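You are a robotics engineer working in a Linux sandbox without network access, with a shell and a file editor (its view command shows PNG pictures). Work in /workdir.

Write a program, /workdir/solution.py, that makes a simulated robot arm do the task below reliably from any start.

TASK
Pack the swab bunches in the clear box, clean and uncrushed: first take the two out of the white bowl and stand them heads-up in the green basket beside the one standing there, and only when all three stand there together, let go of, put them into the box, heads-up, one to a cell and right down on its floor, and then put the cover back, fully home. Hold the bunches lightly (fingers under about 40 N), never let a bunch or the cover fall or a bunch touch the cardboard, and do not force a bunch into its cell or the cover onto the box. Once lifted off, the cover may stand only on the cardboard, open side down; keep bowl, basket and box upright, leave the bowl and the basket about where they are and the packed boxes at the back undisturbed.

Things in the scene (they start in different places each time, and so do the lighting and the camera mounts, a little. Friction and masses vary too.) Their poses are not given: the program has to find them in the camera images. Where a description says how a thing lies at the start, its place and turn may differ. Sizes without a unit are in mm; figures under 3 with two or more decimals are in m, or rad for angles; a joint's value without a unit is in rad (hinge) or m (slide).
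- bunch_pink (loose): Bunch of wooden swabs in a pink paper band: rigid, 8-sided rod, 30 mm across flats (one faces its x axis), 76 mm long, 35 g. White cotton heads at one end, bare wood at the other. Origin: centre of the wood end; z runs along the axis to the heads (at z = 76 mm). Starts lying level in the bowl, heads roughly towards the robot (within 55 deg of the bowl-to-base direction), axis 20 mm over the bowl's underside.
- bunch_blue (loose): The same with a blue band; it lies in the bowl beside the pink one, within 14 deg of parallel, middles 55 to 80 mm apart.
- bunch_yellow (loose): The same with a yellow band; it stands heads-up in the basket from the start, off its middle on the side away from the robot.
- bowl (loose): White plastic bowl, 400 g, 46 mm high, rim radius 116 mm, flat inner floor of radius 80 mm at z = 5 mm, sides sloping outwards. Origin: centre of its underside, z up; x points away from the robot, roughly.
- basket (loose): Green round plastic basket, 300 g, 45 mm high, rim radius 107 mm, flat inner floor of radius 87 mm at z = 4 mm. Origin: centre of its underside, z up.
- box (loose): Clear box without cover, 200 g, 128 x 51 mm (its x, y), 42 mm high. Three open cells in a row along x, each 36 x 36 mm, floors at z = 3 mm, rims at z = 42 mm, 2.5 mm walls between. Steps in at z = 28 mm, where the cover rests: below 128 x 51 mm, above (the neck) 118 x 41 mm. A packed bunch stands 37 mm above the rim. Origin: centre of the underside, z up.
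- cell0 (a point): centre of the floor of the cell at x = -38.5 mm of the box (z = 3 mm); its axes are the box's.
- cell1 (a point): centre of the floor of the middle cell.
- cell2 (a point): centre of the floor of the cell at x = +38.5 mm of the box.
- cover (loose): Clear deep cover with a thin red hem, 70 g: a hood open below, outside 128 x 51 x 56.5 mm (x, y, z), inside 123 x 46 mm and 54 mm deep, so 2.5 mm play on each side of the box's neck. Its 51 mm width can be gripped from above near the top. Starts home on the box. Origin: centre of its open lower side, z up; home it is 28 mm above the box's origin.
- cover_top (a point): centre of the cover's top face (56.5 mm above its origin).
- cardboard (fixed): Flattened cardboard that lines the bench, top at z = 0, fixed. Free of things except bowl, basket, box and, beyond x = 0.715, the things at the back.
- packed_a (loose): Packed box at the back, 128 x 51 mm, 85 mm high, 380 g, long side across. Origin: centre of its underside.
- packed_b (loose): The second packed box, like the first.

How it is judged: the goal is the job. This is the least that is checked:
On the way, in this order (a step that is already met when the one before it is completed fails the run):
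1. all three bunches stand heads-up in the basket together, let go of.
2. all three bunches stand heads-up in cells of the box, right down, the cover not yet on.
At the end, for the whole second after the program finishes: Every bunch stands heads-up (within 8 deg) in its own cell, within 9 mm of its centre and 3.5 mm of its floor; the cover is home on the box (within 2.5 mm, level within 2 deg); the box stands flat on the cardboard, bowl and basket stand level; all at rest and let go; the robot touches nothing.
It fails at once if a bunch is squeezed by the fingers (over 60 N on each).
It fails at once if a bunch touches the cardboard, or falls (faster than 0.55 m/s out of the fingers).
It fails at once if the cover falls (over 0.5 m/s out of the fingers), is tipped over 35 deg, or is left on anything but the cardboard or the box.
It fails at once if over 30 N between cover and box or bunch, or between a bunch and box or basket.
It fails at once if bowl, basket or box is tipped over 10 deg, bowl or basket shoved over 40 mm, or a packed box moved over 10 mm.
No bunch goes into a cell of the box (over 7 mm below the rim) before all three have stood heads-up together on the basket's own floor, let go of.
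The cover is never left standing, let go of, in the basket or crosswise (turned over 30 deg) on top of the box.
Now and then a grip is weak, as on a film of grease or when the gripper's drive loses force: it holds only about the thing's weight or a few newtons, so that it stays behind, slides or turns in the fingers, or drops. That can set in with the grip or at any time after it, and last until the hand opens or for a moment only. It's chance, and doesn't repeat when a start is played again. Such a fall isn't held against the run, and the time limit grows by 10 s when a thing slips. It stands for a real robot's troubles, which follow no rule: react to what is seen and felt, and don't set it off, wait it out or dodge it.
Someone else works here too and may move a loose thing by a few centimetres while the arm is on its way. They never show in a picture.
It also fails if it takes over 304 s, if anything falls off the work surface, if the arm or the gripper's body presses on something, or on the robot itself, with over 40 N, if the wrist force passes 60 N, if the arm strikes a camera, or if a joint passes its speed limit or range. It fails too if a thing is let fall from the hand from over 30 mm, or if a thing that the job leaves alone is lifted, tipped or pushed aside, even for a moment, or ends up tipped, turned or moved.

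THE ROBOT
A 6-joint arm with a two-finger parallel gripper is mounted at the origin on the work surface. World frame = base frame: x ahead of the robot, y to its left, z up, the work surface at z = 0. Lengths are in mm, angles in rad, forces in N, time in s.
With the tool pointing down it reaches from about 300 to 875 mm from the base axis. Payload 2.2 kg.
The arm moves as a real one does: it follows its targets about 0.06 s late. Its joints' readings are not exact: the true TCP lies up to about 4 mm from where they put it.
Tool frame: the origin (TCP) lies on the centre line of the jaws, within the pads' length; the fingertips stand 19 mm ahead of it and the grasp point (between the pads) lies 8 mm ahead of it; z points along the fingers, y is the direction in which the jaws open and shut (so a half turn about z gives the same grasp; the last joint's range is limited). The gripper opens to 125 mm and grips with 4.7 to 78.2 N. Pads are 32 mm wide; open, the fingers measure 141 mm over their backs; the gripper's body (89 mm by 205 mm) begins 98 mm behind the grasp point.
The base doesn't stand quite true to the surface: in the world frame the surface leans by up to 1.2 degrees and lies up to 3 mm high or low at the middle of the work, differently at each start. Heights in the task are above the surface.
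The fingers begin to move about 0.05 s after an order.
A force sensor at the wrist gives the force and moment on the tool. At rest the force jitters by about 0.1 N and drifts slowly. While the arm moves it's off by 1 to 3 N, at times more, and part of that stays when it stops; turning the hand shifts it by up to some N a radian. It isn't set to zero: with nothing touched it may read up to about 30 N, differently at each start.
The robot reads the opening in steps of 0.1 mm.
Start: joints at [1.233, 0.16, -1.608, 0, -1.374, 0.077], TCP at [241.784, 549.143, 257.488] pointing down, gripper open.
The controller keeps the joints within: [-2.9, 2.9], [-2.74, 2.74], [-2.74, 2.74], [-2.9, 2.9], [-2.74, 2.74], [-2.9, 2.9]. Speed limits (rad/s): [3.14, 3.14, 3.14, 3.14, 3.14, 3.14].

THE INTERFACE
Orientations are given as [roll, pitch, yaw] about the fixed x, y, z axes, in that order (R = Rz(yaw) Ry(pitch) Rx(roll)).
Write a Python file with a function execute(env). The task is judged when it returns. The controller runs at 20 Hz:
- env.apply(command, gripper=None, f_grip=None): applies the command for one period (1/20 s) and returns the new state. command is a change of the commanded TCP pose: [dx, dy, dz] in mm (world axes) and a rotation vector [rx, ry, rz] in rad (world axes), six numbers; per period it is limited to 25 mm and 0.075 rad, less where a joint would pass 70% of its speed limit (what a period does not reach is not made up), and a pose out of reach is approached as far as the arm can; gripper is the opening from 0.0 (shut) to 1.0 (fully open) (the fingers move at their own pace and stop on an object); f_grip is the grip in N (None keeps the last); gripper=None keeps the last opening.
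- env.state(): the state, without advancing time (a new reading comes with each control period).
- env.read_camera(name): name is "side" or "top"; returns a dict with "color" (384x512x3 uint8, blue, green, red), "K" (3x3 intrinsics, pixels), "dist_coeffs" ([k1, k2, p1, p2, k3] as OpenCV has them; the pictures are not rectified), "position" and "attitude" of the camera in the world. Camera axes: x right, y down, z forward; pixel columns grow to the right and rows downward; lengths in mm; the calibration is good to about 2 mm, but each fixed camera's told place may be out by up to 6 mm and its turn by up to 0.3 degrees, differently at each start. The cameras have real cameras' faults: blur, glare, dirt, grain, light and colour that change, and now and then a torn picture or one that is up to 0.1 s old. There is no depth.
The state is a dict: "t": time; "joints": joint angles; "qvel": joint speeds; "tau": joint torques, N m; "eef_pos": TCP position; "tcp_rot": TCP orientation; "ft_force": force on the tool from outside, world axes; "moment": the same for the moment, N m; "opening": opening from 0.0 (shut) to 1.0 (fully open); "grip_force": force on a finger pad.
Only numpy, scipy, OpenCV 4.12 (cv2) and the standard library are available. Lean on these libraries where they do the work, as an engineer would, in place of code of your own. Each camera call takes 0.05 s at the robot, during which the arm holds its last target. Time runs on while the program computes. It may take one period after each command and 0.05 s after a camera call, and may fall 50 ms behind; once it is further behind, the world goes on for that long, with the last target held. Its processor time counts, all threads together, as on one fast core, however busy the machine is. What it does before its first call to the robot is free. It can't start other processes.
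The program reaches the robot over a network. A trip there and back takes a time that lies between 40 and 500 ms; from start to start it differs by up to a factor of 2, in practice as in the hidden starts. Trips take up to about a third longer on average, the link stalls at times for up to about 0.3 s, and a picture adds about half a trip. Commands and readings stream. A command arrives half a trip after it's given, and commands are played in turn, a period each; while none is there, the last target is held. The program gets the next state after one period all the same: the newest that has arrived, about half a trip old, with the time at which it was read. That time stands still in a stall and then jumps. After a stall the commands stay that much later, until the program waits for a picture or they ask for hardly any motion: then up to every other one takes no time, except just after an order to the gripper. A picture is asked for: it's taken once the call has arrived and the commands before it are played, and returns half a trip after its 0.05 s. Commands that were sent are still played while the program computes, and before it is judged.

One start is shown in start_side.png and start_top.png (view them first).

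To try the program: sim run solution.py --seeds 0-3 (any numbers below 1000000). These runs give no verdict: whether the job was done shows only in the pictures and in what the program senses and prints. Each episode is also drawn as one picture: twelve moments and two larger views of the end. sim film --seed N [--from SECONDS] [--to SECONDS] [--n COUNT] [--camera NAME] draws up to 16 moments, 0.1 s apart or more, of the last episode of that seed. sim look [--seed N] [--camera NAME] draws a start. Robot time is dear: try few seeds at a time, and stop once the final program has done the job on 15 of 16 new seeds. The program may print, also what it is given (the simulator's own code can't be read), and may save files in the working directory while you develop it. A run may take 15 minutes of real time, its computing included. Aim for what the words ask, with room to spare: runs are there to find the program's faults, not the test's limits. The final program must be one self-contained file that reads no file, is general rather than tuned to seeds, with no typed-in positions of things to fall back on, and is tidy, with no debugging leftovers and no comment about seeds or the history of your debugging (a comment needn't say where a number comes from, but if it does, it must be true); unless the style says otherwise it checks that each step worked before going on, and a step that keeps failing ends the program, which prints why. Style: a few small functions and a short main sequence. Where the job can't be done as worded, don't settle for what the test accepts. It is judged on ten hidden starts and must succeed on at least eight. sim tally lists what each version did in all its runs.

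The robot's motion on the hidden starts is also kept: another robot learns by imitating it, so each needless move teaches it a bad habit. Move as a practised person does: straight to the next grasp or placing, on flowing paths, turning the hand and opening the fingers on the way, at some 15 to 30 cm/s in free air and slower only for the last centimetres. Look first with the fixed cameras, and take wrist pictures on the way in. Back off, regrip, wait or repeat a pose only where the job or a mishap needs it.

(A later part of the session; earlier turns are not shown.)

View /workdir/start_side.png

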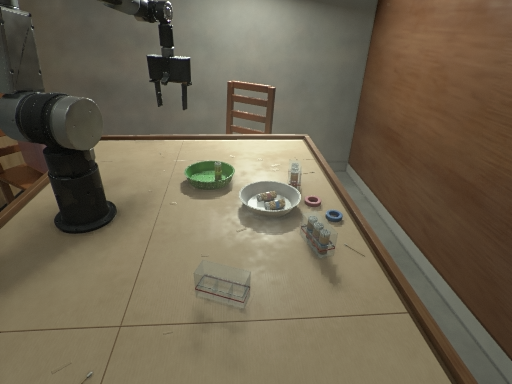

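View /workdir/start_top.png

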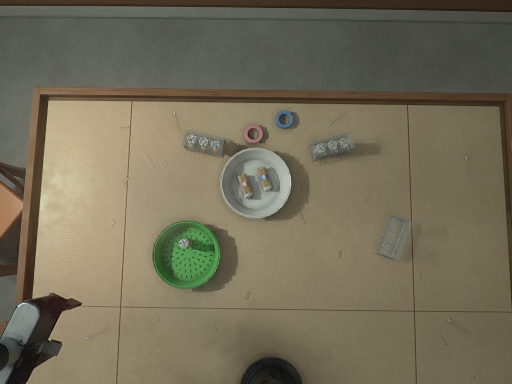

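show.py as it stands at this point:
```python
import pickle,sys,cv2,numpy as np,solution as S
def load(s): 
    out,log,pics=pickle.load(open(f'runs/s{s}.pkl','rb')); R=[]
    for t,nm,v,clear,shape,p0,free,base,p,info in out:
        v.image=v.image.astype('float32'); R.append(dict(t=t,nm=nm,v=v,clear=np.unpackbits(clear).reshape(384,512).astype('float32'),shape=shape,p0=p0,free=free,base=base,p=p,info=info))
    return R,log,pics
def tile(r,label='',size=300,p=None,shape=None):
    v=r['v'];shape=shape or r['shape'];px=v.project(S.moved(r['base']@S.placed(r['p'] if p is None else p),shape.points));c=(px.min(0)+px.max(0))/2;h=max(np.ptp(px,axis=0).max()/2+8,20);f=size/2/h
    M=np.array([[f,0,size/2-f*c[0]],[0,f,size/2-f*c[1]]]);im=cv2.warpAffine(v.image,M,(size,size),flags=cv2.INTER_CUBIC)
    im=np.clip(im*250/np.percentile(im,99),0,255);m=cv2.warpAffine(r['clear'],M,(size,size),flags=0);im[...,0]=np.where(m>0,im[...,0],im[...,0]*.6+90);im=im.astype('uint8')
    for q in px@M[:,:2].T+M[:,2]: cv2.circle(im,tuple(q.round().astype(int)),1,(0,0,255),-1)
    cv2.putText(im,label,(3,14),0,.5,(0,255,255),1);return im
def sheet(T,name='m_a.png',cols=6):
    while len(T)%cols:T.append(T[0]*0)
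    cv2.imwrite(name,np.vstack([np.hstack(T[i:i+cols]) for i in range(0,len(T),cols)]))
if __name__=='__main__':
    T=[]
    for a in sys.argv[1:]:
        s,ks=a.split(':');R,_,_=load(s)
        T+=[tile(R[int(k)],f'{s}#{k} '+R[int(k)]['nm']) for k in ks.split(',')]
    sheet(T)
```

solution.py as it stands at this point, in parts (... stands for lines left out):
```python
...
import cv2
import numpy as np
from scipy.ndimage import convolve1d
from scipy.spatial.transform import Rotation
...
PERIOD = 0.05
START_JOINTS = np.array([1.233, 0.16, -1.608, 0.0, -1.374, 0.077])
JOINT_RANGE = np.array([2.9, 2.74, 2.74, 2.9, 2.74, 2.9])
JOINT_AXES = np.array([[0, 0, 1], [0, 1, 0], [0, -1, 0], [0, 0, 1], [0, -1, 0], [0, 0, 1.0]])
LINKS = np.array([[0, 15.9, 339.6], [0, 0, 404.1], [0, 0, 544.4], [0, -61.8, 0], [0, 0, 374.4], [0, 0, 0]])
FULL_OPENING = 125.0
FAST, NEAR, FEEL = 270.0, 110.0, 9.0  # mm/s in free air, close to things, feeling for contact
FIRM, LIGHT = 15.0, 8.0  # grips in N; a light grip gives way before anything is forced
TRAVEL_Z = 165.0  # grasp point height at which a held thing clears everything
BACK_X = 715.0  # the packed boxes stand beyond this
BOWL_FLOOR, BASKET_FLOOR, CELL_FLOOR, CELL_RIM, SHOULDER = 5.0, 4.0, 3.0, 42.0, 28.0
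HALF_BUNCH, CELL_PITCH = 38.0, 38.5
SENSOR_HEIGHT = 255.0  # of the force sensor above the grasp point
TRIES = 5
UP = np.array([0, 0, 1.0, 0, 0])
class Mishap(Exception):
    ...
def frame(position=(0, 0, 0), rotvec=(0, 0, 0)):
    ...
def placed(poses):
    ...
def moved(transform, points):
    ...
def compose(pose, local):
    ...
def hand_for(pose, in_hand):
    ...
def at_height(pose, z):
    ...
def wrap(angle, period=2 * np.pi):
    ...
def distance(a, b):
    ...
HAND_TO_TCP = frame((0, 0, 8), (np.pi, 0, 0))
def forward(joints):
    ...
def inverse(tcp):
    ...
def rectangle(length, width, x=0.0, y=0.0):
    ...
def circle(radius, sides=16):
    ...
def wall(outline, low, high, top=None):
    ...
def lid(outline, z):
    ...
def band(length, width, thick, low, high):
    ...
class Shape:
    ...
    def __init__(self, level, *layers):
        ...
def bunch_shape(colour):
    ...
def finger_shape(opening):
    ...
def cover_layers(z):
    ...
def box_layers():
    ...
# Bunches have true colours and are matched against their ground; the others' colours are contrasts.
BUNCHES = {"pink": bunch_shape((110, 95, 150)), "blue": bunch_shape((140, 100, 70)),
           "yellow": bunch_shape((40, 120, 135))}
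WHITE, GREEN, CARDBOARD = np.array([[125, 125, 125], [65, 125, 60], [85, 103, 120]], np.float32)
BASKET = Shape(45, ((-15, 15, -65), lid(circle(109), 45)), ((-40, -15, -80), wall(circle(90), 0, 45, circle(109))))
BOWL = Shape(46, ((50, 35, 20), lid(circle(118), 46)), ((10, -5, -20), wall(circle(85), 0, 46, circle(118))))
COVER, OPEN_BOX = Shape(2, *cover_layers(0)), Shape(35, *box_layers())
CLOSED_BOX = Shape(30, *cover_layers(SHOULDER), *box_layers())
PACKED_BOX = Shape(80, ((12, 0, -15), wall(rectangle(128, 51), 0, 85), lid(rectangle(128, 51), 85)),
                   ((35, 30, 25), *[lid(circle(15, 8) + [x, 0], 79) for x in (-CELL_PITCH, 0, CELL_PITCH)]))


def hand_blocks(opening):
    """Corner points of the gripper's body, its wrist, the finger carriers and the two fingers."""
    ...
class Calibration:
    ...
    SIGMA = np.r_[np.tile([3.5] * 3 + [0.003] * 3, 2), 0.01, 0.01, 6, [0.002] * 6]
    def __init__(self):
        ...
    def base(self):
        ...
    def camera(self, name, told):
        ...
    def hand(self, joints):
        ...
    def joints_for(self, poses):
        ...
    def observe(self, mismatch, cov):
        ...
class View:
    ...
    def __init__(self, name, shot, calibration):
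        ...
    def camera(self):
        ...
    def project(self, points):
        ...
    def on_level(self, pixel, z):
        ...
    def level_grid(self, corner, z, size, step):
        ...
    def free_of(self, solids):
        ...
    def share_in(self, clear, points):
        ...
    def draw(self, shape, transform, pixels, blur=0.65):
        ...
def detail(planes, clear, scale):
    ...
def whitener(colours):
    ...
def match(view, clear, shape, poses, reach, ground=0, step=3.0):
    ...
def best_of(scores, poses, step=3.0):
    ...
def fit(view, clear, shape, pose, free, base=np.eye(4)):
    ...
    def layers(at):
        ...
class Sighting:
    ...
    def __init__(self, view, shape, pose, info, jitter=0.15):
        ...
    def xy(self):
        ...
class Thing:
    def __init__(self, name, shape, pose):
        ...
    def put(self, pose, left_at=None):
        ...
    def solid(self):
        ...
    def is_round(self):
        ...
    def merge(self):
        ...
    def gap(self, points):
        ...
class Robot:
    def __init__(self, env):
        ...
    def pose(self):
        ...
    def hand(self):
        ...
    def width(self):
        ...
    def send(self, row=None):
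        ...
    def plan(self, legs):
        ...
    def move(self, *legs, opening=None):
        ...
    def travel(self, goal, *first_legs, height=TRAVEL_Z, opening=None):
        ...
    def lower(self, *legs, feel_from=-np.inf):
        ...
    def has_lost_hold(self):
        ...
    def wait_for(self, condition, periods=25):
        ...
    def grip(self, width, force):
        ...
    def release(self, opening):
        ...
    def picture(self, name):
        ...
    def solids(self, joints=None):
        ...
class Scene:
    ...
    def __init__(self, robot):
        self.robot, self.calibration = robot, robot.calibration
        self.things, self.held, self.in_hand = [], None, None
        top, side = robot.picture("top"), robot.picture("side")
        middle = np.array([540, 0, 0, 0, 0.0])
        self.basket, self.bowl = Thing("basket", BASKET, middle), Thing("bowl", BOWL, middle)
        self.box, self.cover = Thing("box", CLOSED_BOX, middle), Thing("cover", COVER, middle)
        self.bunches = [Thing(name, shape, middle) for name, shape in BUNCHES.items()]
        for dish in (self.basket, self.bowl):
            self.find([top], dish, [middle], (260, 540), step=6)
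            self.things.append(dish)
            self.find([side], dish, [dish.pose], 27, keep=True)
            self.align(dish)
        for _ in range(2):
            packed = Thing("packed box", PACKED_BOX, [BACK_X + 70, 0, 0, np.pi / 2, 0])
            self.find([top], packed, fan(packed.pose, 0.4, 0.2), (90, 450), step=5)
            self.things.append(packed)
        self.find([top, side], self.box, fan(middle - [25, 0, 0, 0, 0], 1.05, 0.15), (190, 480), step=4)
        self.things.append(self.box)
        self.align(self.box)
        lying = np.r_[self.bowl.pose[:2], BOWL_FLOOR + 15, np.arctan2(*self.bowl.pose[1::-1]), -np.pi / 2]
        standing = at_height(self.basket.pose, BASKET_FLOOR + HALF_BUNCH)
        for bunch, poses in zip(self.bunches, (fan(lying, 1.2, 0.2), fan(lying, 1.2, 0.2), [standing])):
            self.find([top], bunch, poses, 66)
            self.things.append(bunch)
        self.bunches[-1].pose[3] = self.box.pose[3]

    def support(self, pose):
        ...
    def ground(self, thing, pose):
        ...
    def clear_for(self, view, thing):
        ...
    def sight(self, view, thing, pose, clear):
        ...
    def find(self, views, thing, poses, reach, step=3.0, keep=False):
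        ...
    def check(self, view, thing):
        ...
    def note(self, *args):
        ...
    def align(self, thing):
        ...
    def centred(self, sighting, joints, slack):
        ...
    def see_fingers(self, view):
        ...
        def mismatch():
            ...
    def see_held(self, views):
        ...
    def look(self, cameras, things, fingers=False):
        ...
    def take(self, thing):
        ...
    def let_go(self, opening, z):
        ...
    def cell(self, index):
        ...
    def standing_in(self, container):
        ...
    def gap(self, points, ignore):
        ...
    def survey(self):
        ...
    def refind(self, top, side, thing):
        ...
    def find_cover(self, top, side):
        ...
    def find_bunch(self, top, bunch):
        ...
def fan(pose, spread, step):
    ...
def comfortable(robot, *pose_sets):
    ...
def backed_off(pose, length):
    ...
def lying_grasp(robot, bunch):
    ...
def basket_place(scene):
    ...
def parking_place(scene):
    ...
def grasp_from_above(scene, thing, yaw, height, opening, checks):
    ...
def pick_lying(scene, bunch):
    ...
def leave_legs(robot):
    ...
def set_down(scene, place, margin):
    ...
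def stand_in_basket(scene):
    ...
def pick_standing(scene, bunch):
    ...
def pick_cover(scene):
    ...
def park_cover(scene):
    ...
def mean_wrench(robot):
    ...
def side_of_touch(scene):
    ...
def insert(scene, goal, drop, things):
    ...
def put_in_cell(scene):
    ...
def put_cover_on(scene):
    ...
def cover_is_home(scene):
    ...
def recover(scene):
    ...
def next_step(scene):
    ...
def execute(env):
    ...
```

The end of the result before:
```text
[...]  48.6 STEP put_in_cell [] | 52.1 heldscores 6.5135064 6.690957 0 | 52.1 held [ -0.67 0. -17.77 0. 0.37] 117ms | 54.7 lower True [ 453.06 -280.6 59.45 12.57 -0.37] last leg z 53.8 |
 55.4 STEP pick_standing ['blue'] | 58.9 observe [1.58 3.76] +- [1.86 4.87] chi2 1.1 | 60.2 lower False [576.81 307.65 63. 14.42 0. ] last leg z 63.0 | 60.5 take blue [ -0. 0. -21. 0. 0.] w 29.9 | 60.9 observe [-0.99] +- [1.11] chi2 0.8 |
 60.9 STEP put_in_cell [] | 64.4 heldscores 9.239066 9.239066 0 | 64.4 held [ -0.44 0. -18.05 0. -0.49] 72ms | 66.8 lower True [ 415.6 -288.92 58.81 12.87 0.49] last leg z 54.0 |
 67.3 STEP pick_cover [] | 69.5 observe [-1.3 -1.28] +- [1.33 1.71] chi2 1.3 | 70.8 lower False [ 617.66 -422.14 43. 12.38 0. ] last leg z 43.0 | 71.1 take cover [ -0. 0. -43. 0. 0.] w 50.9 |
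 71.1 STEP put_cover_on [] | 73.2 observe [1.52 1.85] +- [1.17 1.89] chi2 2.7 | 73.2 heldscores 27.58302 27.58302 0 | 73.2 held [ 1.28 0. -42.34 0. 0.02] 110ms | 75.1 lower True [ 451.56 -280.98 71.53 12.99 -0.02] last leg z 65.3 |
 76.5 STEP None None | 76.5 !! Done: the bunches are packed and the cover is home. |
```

```bash
cd /workdir; cat > t6.py <<'E'
from show import *
T=[]
for s in(2,3,4,5):
    R,log,_=load(s)
    ks=[k for k,r in enumerate(R) if r['nm']=='fingers']
    T+=[tile(R[k],f'{s}#{k} '+R[k]['v'].name,250) for k in ks[:7]]
    print(s,'weak',[(round(x['t'],1),round(x['grip_force'],1)) for c,g,f,x in log if g==0 and 0<x['grip_force']<7][:40])
sheet(T,cols=7)
np.set_printoptions(suppress=True,precision=1)
for s,a,b in((4,91,92.6),(5,41.6,42.9),(5,53.6,54.9)):
    R,log,_=load(s)
    for c,g,f,x in log:
        if a<x['t']<b: print(s,'%.2f'%x['t'],x['eef_pos'],x['ft_force'],round(x['grip_force'],1),round(x['opening']*125,1))
E
python3 t6.py
```

View /workdir/m_a.png

```text
2 weak [(54.5, 0.5), (67.4, 6.9), (67.5, 4.8)]
3 weak [(18.3, 0.1)]
4 weak [(5.6, 0.1), (6.0, 0.6), (69.1, 0.4)]
5 weak [(48.4, 0.6)]
4 91.01 [ 488.4 -138.3   88.6] [-11.8  -0.5  -4.2] 8.0 50.9
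4 91.07 [ 488.1 -138.3   86.3] [-11.7  -0.6  -4.2] 8.0 50.9
4 91.12 [ 487.8 -138.3   84.8] [-11.7  -0.3  -4.6] 8.0 50.9
4 91.16 [ 487.8 -138.3   83.9] [-11.5  -0.8  -4. ] 8.0 50.9
4 91.21 [ 487.9 -138.3   83.3] [-11.4  -0.9  -4.2] 8.0 50.9
4 91.26 [ 488.1 -138.3   83.1] [-11.6  -0.7  -4.2] 8.0 50.9
4 91.29 [ 488.2 -138.3   82.9] [-11.6  -0.8  -4.1] 8.0 50.9
4 91.33 [ 488.3 -138.4   82.8] [-11.2  -0.6  -4.2] 8.0 50.9
4 91.41 [ 488.4 -138.4   82.6] [-11.1  -0.5  -4. ] 8.0 50.9
4 91.47 [ 488.6 -138.4   82.2] [-11.5  -0.6  -2.7] 8.0 50.9
4 91.51 [ 488.6 -138.4   81.9] [-11.5  -0.5  -2.6] 8.0 50.9
4 91.55 [ 488.6 -138.4   81.5] [-11.4  -0.5  -2.8] 8.0 50.9
4 91.61 [ 488.5 -138.4   80.9] [-11.2  -0.9  -2.8] 8.0 50.9
4 91.66 [ 488.4 -138.4   80.6] [-11.3  -1.3  -3.1] 8.0 50.9
4 91.68 [ 488.4 -138.4   80.6] [-11.2  -1.   -3.6] 8.0 50.9
4 91.77 [ 488.4 -138.4   80.3] [-11.4  -0.6  -2.5] 8.0 50.9
4 91.81 [ 488.4 -138.4   79.9] [-11.   -0.5  -3. ] 8.0 50.9
4 91.85 [ 488.4 -138.4   79.4] [-11.1  -0.9  -2.8] 8.0 50.9
4 91.91 [ 488.3 -138.4   78.8] [-11.   -0.5  -2.6] 8.0 50.9
4 91.97 [ 488.2 -138.4   78.3] [-11.3  -0.5  -3.3] 8.0 50.9
4 91.99 [ 488.1 -138.3   78.2] [-11.4  -0.9  -2.9] 8.0 50.9
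4 92.07 [ 488.2 -138.3   77.9] [-11.1  -0.7  -2.8] 8.0 50.9
4 92.11 [ 488.2 -138.3   77.7] [-11.4  -0.7  -2.9] 8.0 50.9
4 92.15 [ 488.1 -138.3   77.4] [-11.2  -0.9  -3. ] 8.0 50.9
4 92.21 [ 488.1 -138.3   77.2] [-11.1  -0.9  -3.1] 8.0 50.9
4 92.26 [ 488.1 -138.3   77.1] [-11.2  -0.9  -2.7] 8.0 50.9
4 92.31 [ 488.1 -138.3   77.1] [-11.3  -1.   -2.7] 8.0 50.9
4 92.36 [ 488.1 -138.3   77.1] [-11.1  -1.   -2.7] 8.0 50.9
4 92.41 [ 488.1 -138.3   77.1] [-11.4  -0.9  -2.9] 8.0 50.9
4 92.47 [ 488.1 -138.3   77.1] [-11.   -1.   -2.8] 8.0 50.9
4 92.52 [ 488.1 -138.3   77.1] [-11.1  -1.1  -2.5] 8.0 50.9
4 92.56 [ 488.1 -138.3   77.1] [-11.4  -1.   -2.9] 8.0 50.9
5 41.63 [ 489.  -272.2   63.6] [  2.6 -11.6  -2.9] 8.0 29.9
5 41.69 [ 489.3 -272.3   63.3] [  2.8 -11.9  -2.7] 8.0 29.9
5 41.73 [ 489.4 -272.4   63.1] [  2.6 -11.9  -2.4] 8.0 29.9
5 41.79 [ 489.5 -272.4   62.7] [  2.7 -11.8  -2.3] 8.0 29.9
5 41.84 [ 489.4 -272.3   62.2] [  2.5 -11.8  -2.4] 8.0 29.9
5 41.89 [ 489.5 -272.4   61.8] [  2.5 -11.7  -1.2] 8.0 29.9
5 41.92 [ 489.5 -272.4   61.6] [  2.7 -11.7  -1.2] 8.0 29.9
5 41.99 [ 489.4 -272.4   61. ] [  2.5 -12.   -1.5] 8.0 29.9
5 42.02 [ 489.3 -272.4   60.8] [  2.6 -12.2  -1.4] 8.0 29.9
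5 42.08 [ 489.5 -272.4   60.5] [  2.6 -11.7  -1.2] 8.0 29.9
5 42.13 [ 489.4 -272.3   60. ] [  2.4 -12.1  -1. ] 8.0 29.9
5 42.18 [ 489.3 -272.4   59.4] [  2.3 -12.2  -0.9] 8.0 29.9
5 42.24 [ 489.3 -272.3   58.8] [  2.6 -12.1  -1.6] 8.0 29.9
5 42.29 [ 489.2 -272.3   58.4] [  2.4 -12.1  -1.6] 8.0 29.9
5 42.33 [ 489.1 -272.3   58.3] [  2.3 -12.   -1.4] 8.0 29.9
5 42.39 [ 489.3 -272.2   58. ] [  2.9 -12.   -1.4] 8.0 29.9
5 42.43 [ 489.2 -272.2   57.7] [  2.6 -12.3  -1.9] 8.0 29.9
5 42.48 [ 489.2 -272.2   57.4] [  2.5 -11.9  -1.6] 8.0 29.9
5 42.53 [ 489.1 -272.2   57.2] [  2.5 -11.9  -1.5] 8.0 29.9
5 42.58 [ 489.1 -272.2   57.1] [  2.4 -12.2  -1.5] 8.0 29.9
5 42.64 [ 489.1 -272.2   57.1] [  2.6 -12.2  -1.3] 8.0 29.9
5 42.68 [ 489.1 -272.2   57.1] [  2.5 -12.1  -1.7] 8.0 29.9
5 42.74 [ 489.1 -272.2   57.1] [  2.5 -12.   -1.4] 8.0 29.9
5 42.78 [ 489.1 -272.2   57.1] [  2.7 -12.   -1.4] 8.0 29.9
5 42.83 [ 489.1 -272.2   57.1] [  2.5 -12.2  -1.4] 8.0 29.9
5 42.89 [ 489.1 -272.2   57.1] [  2.6 -12.   -1.6] 8.0 29.9
5 53.62 [ 452.1 -281.    92.6] [  2.3 -11.5  -1.5] 8.0 31.6
5 53.67 [ 451.9 -280.9   88.9] [  2.7 -12.1  -2.1] 8.0 31.6
5 53.72 [ 451.8 -280.7   85.9] [  2.5 -11.9  -2.6] 8.0 31.6
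5 53.77 [ 451.5 -280.6   81.6] [  2.5 -11.7  -2.2] 8.0 31.6
5 53.82 [ 451.3 -280.5   78.5] [  2.1 -11.7  -2.4] 8.0 31.6
5 53.88 [ 451.2 -280.5   73.8] [  2.5 -12.3  -3.1] 8.0 31.6
5 53.93 [ 451.1 -280.4   70.5] [  2.3 -12.3  -3.1] 8.0 31.6
5 53.98 [ 451.  -280.4   67.7] [  2.4 -12.1  -3.1] 8.0 31.6
5 54.00 [ 451.  -280.4   66.9] [  2.7 -12.   -3.1] 8.0 31.6
5 54.00 [ 451.  -280.4   66.9] [  2.7 -12.   -3.1] 8.0 31.6
5 54.00 [ 451.  -280.4   66.9] [  2.7 -12.   -3.1] 8.0 31.6
5 54.00 [ 451.  -280.4   66.9] [  2.7 -12.   -3.1] 8.0 31.6
5 54.00 [ 451.  -280.4   66.9] [  2.7 -12.   -3.1] 8.0 31.6
5 54.28 [ 451.5 -280.6   62.7] [  2.9 -11.9  -2.4] 8.0 31.6
5 54.33 [ 451.3 -280.5   62.6] [  2.7 -11.8  -2.4] 8.0 31.6
5 54.38 [ 451.1 -280.4   62.4] [  2.4 -11.6  -2.9] 8.0 31.6
5 54.42 [ 451.5 -280.6   62.5] [  3.  -11.8  -2.3] 8.0 31.6
5 54.48 [ 452.1 -280.9   62.5] [  2.8 -12.3  -2.3] 8.0 31.6
5 54.52 [ 452.1 -280.7   62.3] [  3.1 -12.   -2.6] 8.0 31.6
5 54.58 [ 451.7 -280.5   62. ] [  2.7 -11.7  -3. ] 8.0 31.6
5 54.63 [ 451.9 -280.4   61.8] [  2.8 -11.7  -1. ] 8.0 31.6
5 54.68 [ 452.1 -280.5   61.8] [  1.8 -11.3   2.8] 8.0 31.6
5 54.73 [ 452.1 -280.5   61.7] [  1.5 -10.8   5.1] 8.0 31.6
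5 54.77 [ 452.1 -280.5   61.7] [  1.4 -10.8   6.1] 8.0 31.6
5 54.83 [ 452.2 -280.5   61.7] [  0.6 -10.3   8.6] 8.0 31.6
5 54.84 [ 452.2 -280.5   61.7] [  0.5 -10.3   9.2] 8.0 31.6
5 54.84 [ 452.2 -280.5   61.7] [  0.5 -10.3   9.2] 8.0 31.6
5 54.84 [ 452.2 -280.5   61.7] [  0.5 -10.3   9.2] 8.0 31.6
```

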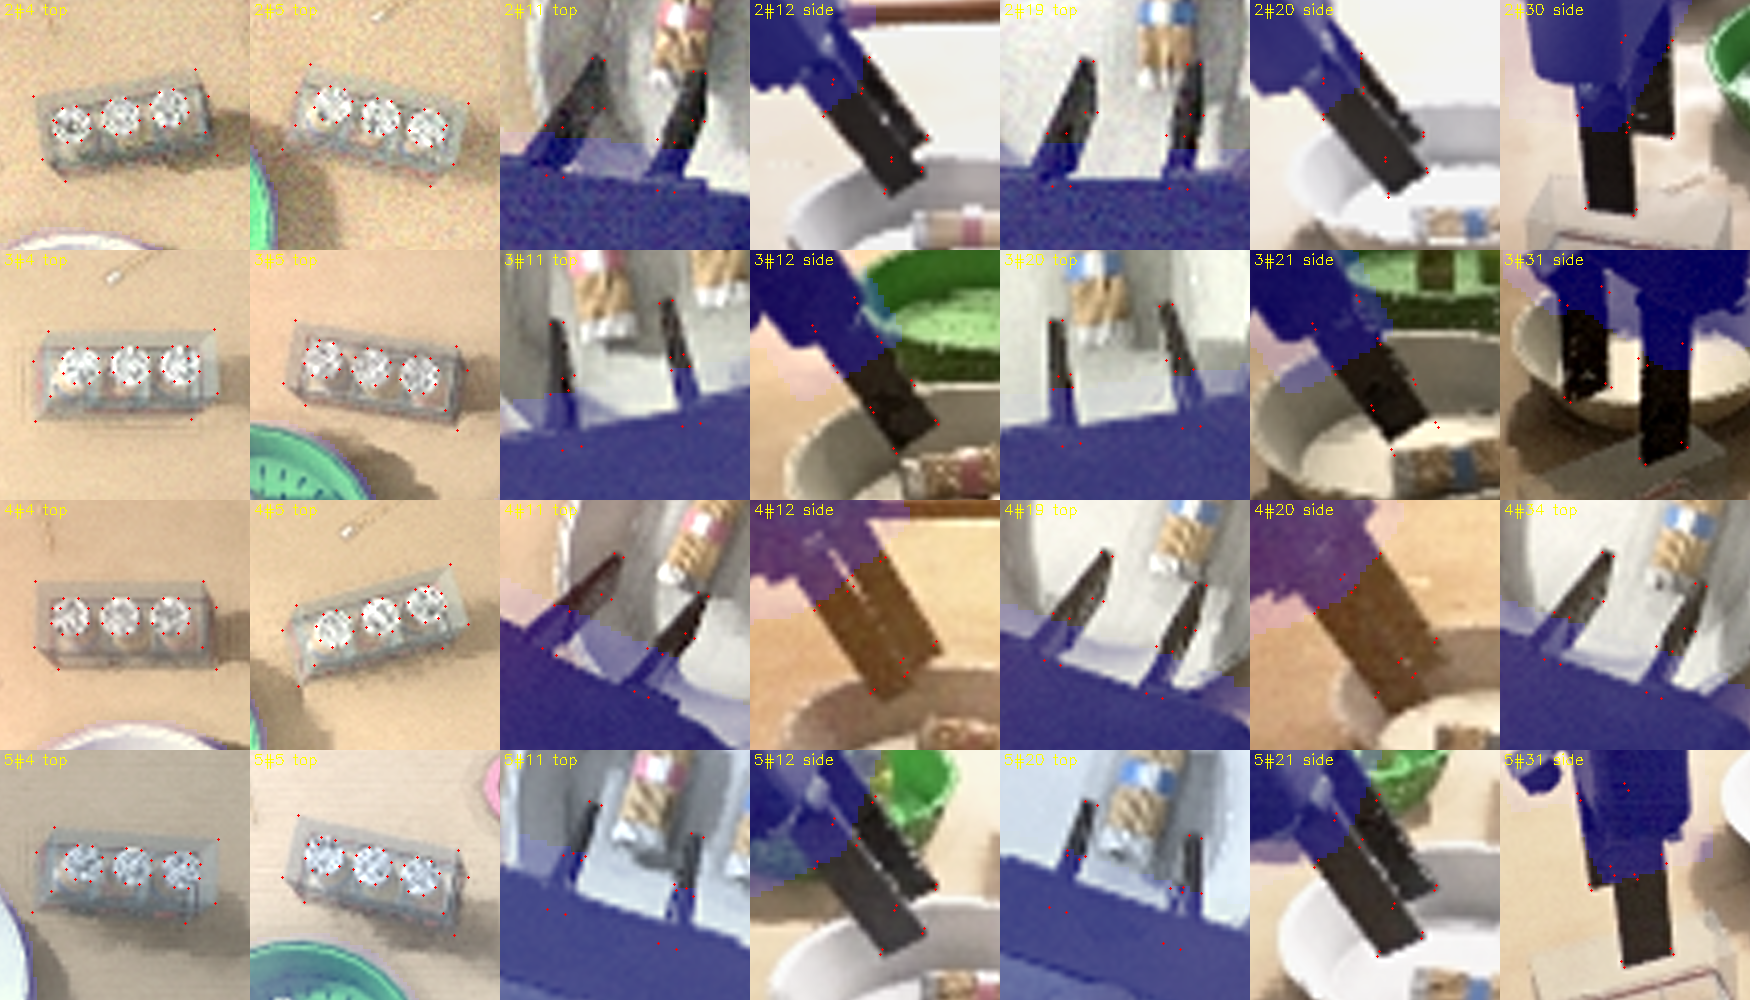

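```bash
cd /workdir; cat > t7.py <<'E'
from show import *
import copy
from scipy.optimize import least_squares
np.set_printoptions(suppress=True,linewidth=220,precision=2)
def finger_obs(v,state,turn,mode):
    cal=v.calibration;w=state['opening']*125;hand=cal.hand(state['joints']);shape=S.finger_shape(w)
    rb=S.Robot.__new__(S.Robot);rb.state=state;rb.calibration=cal
    clear=v.free_of(rb.solids()[:-2]);pose=np.r_[hand[:3,3],turn]
    if mode:
        v=copy.copy(v);gray=v.image.max(2);px=v.project(S.moved(hand,shape.points));lo=np.maximum(px.min(0).astype(int)-7,0);hi=px.max(0).astype(int)+8
        sl=np.s_[lo[1]:hi[1],lo[0]:hi[0]];vals=gray[sl][clear[sl]>0];black=np.percentile(vals,3)
        if mode==1:
            b=cv2.dilate(gray,np.ones((3,3)));top=np.percentile(vals,60);a=np.clip((gray-black)/np.maximum(b-black,.5*(top-black)),0,1)
        if mode==2:
            top=np.percentile(vals,45);a=np.clip((gray-black)/(top-black),0,1)
        if mode==3:
            top=np.percentile(vals,60);a=np.clip(((gray-black)/(top-black)-.15)/.5,0,1)
        if mode==4:
            b=cv2.dilate(gray,np.ones((3,3)));top=np.percentile(vals,60);a=np.clip(((gray-black)/np.maximum(b-black,.6*(top-black))-.2)/.55,0,1)
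        v.image=np.repeat(100*a[...,None],3,2).astype('float32')
    st,_=S.best_of(S.match(v,clear,shape,[pose],12),[pose]);p,info=S.fit(v,clear,shape,st,[0,1])
    return v.project(p[:3])[0]
def gather(s,modes):
    R,log,pics=load(s);O=[]
    ev=[(i,log[i][1]) for i in range(1,len(log)) if (log[i][1]==0)!=(log[i-1][1]==0)]
    J=[log[i+3][3]['joints'] for i,g in ev]; assert len(J)==14
    cen=lambda r,h:r['v'].project(np.r_[r['p'][:2],h])[0]
    for nm,h in(('BASKET',45),('BOWL',46),('CLOSED_BOX',30),('COVER',2)):
        a,b=[next(r for r in R if r['nm']==nm and r['v'].name==c and len(r['free'])==(2 if h>40 else 3) and 2 not in r['free']) for c in('top','side')]
        O.append((nm,a['v'],cen(a,h),b['v'],cen(b,h),h))
        if nm=='COVER': O.append(('cen_top',a['v'],cen(a,h),J[5],h))
    r=[r for r in R if r['nm']=='CLOSED_BOX'][-1];O.append(('cen_side',r['v'],cen(r,30),J[4],30))
    O.append(('dz_park',J[4],J[5],-28))
    for k in(6,8,10):O.append(('dz_cell',J[k],J[k+1],-1))
    for r in R:
        if r['nm']=='fingers' and r['t']>2:
            st=next(p[2] for p in pics[::-1] if p[2]['t']<=r['t']+.01)
            if st['opening']*125>40:O.append(('f_'+r['v'].name+('T' if abs(r['p'][4])>.1 else ''),r['v'],[finger_obs(r['v'],st,r['p'][3:],m) for m in modes],st['joints']))
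    return O
def resid(O,x,g,m,full=False):
    cal=S.Calibration();cal.errors=x;out=[]
    for o in O:
        for v in o:
            if isinstance(v,S.View):v.calibration=cal
        k=o[0]
        if k[0].isupper():
            i=['BASKET','BOWL','CLOSED_BOX','COVER'].index(k);h=o[5]+(g[i] if i!=2 else 0)
            r=o[3].project(np.r_[o[1].on_level(o[2],h),h])[0]-o[4];sg=.3 if i<2 else .2
        elif k[:3]=='cen':
            H=cal.hand(o[3]);r=np.array([H[:2,1]@(o[1].on_level(o[2],o[4])-H[:2,3])]);sg=.6
        elif k[:2]=='dz': r=np.array([cal.hand(o[2])[2,3]-cal.hand(o[1])[2,3]-o[3]]);sg=.7
        else: r=o[1].project(S.moved(cal.hand(o[3]),[0,0,g[2]]))[0]-o[2][m];sg=.3
        out.append((k,r,sg))
    return out if full else np.r_[np.concatenate([r/s for k,r,s in out]),x/S.Calibration.SIGMA]
if __name__=='__main__':
  seeds=[int(a) for a in sys.argv[1:]];modes=range(5);OO=[gather(s,modes) for s in seeds];SG=S.Calibration.SIGMA;n=len(SG)
  for m in modes:
    z=np.zeros(n*len(OO)+4)
    for it in range(2):
        rows=[];rs=[]
        for j,O in enumerate(OO):
            x=z[j*n:j*n+n]*SG;g=z[-4:];r=resid(O,x,g,m);A=np.zeros((len(r),len(z)))
            for i in range(n):A[:,j*n+i]=(resid(O,x+np.eye(n)[i]*SG*.1,g,m)-r)*10
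            for i in range(4):A[:,len(z)-4+i]=(resid(O,x,g+np.eye(4)[i]*.1,m)-r)*10
            rows.append(A);rs.append(r)
        A=np.vstack(rows);r=np.concatenate(rs);sol=least_squares(lambda d:r+A@d,z*0,lambda d:A,loss='soft_l1',f_scale=1.5);z+=sol.x
    print('mode',m,'cost',sol.cost,'bias basket,bowl,finger,cover',z[-4:],'rms z',np.sqrt((z[:-4].reshape(-1,n)**2).mean(0)).round(1))
    D={}
    for j,O in enumerate(OO):
        for k,r,s in resid(O,z[j*n:j*n+n]*SG,z[-4:],m,True):D.setdefault(k,[]).append(r)
    print('   ',*[f'{k} mean {np.mean(v,0)} sd {np.std(v,0)} max {np.abs(v).max(0)}' for k,v in D.items() if m in(0,4) or k[0]=='f'],sep='\n    ')
E
OMP_NUM_THREADS=1 python3 t7.py 0 1 2 3 4 5
```

```text
mode 0 cost 153.40268586642918 bias basket,bowl,finger,cover [-1.81 -1.61  3.71 -0.11] rms z [0.5 0.6 0.7 0.5 0.7 0.8 0.9 2.1 0.7 1.7 1.1 0.5 1.1 1.1 1.4 0.3 0.4 0.6 0.2 2.1 0. ]
   
    BASKET mean [ 0.02 -0.04] sd [0.06 0.23] max [0.11 0.36]
    BOWL mean [ 0.   -0.01] sd [0.13 0.17] max [0.24 0.33]
    CLOSED_BOX mean [ 0.11 -0.05] sd [0.06 0.03] max [0.15 0.09]
    COVER mean [-0.06  0.  ] sd [0.09 0.05] max [0.17 0.08]
    cen_top mean [0.13] sd [0.27] max [0.63]
    cen_side mean [0.14] sd [0.1] max [0.25]
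    dz_park mean [0.04] sd [0.32] max [0.55]
    dz_cell mean [-0.24] sd [1.08] max [4.6]
    f_topT mean [-0.1  -0.05] sd [0.37 0.28] max [0.95 0.51]
    f_sideT mean [0.28 0.37] sd [0.8  0.94] max [1.71 2.33]
    f_side mean [-0.06 -0.07] sd [0.17 0.33] max [0.48 1.27]
mode 1 cost 85.00939426910679 bias basket,bowl,finger,cover [-1.18 -0.82  3.08 -0.26] rms z [0.5 0.6 0.5 0.5 0.6 0.6 0.7 1.3 0.7 0.7 0.7 0.5 1.  1.1 1.5 0.4 0.4 0.6 0.1 1.4 0. ]
   
    f_topT mean [-0.05 -0.05] sd [0.36 0.26] max [0.85 0.51]
    f_sideT mean [0.12 0.17] sd [0.2  0.08] max [0.5  0.28]
    f_side mean [-0.05 -0.05] sd [0.14 0.26] max [0.42 0.75]
mode 2 cost 90.953664241846 bias basket,bowl,finger,cover [-1.23 -0.88  4.09 -0.23] rms z [0.5 0.6 0.5 0.5 0.6 0.6 0.8 1.3 0.7 0.7 0.7 0.5 1.  1.1 1.5 0.4 0.4 0.6 0.1 1.5 0. ]
   
    f_topT mean [-0.08 -0.09] sd [0.42 0.27] max [1.   0.69]
    f_sideT mean [0.11 0.17] sd [0.21 0.12] max [0.56 0.37]
    f_side mean [-0.05 -0.04] sd [0.15 0.26] max [0.41 0.77]
mode 3 cost 93.42906142957939 bias basket,bowl,finger,cover [-0.98 -0.67  4.11 -0.27] rms z [0.5 0.6 0.5 0.5 0.6 0.6 0.8 1.2 0.7 0.6 0.7 0.5 1.  1.1 1.5 0.4 0.4 0.6 0.1 1.4 0. ]
   
    f_topT mean [-0.07 -0.08] sd [0.41 0.31] max [1.02 0.88]
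    f_sideT mean [0.13 0.18] sd [0.22 0.16] max [0.61 0.59]
    f_side mean [-0.05 -0.05] sd [0.15 0.29] max [0.38 0.86]
mode 4 cost 88.51107356228533 bias basket,bowl,finger,cover [-1.04 -0.74  3.22 -0.3 ] rms z [0.5 0.6 0.5 0.5 0.6 0.6 0.7 1.2 0.7 0.7 0.7 0.5 1.  1.1 1.5 0.4 0.4 0.6 0.1 1.5 0. ]
   
    BASKET mean [-0.01 -0.02] sd [0.07 0.24] max [0.09 0.41]
    BOWL mean [ 0.03 -0.  ] sd [0.1  0.16] max [0.15 0.23]
    CLOSED_BOX mean [ 0.09 -0.03] sd [0.04 0.04] max [0.13 0.08]
    COVER mean [-0.04  0.  ] sd [0.08 0.05] max [0.13 0.08]
    cen_top mean [0.07] sd [0.18] max [0.31]
    cen_side mean [0.09] sd [0.18] max [0.27]
    dz_park mean [-0.04] sd [0.27] max [0.55]
    dz_cell mean [-0.22] sd [1.09] max [4.62]
    f_topT mean [-0.05 -0.06] sd [0.35 0.28] max [0.79 0.68]
    f_sideT mean [0.14 0.18] sd [0.23 0.11] max [0.48 0.42]
    f_side mean [-0.05 -0.05] sd [0.14 0.28] max [0.38 0.85]
```

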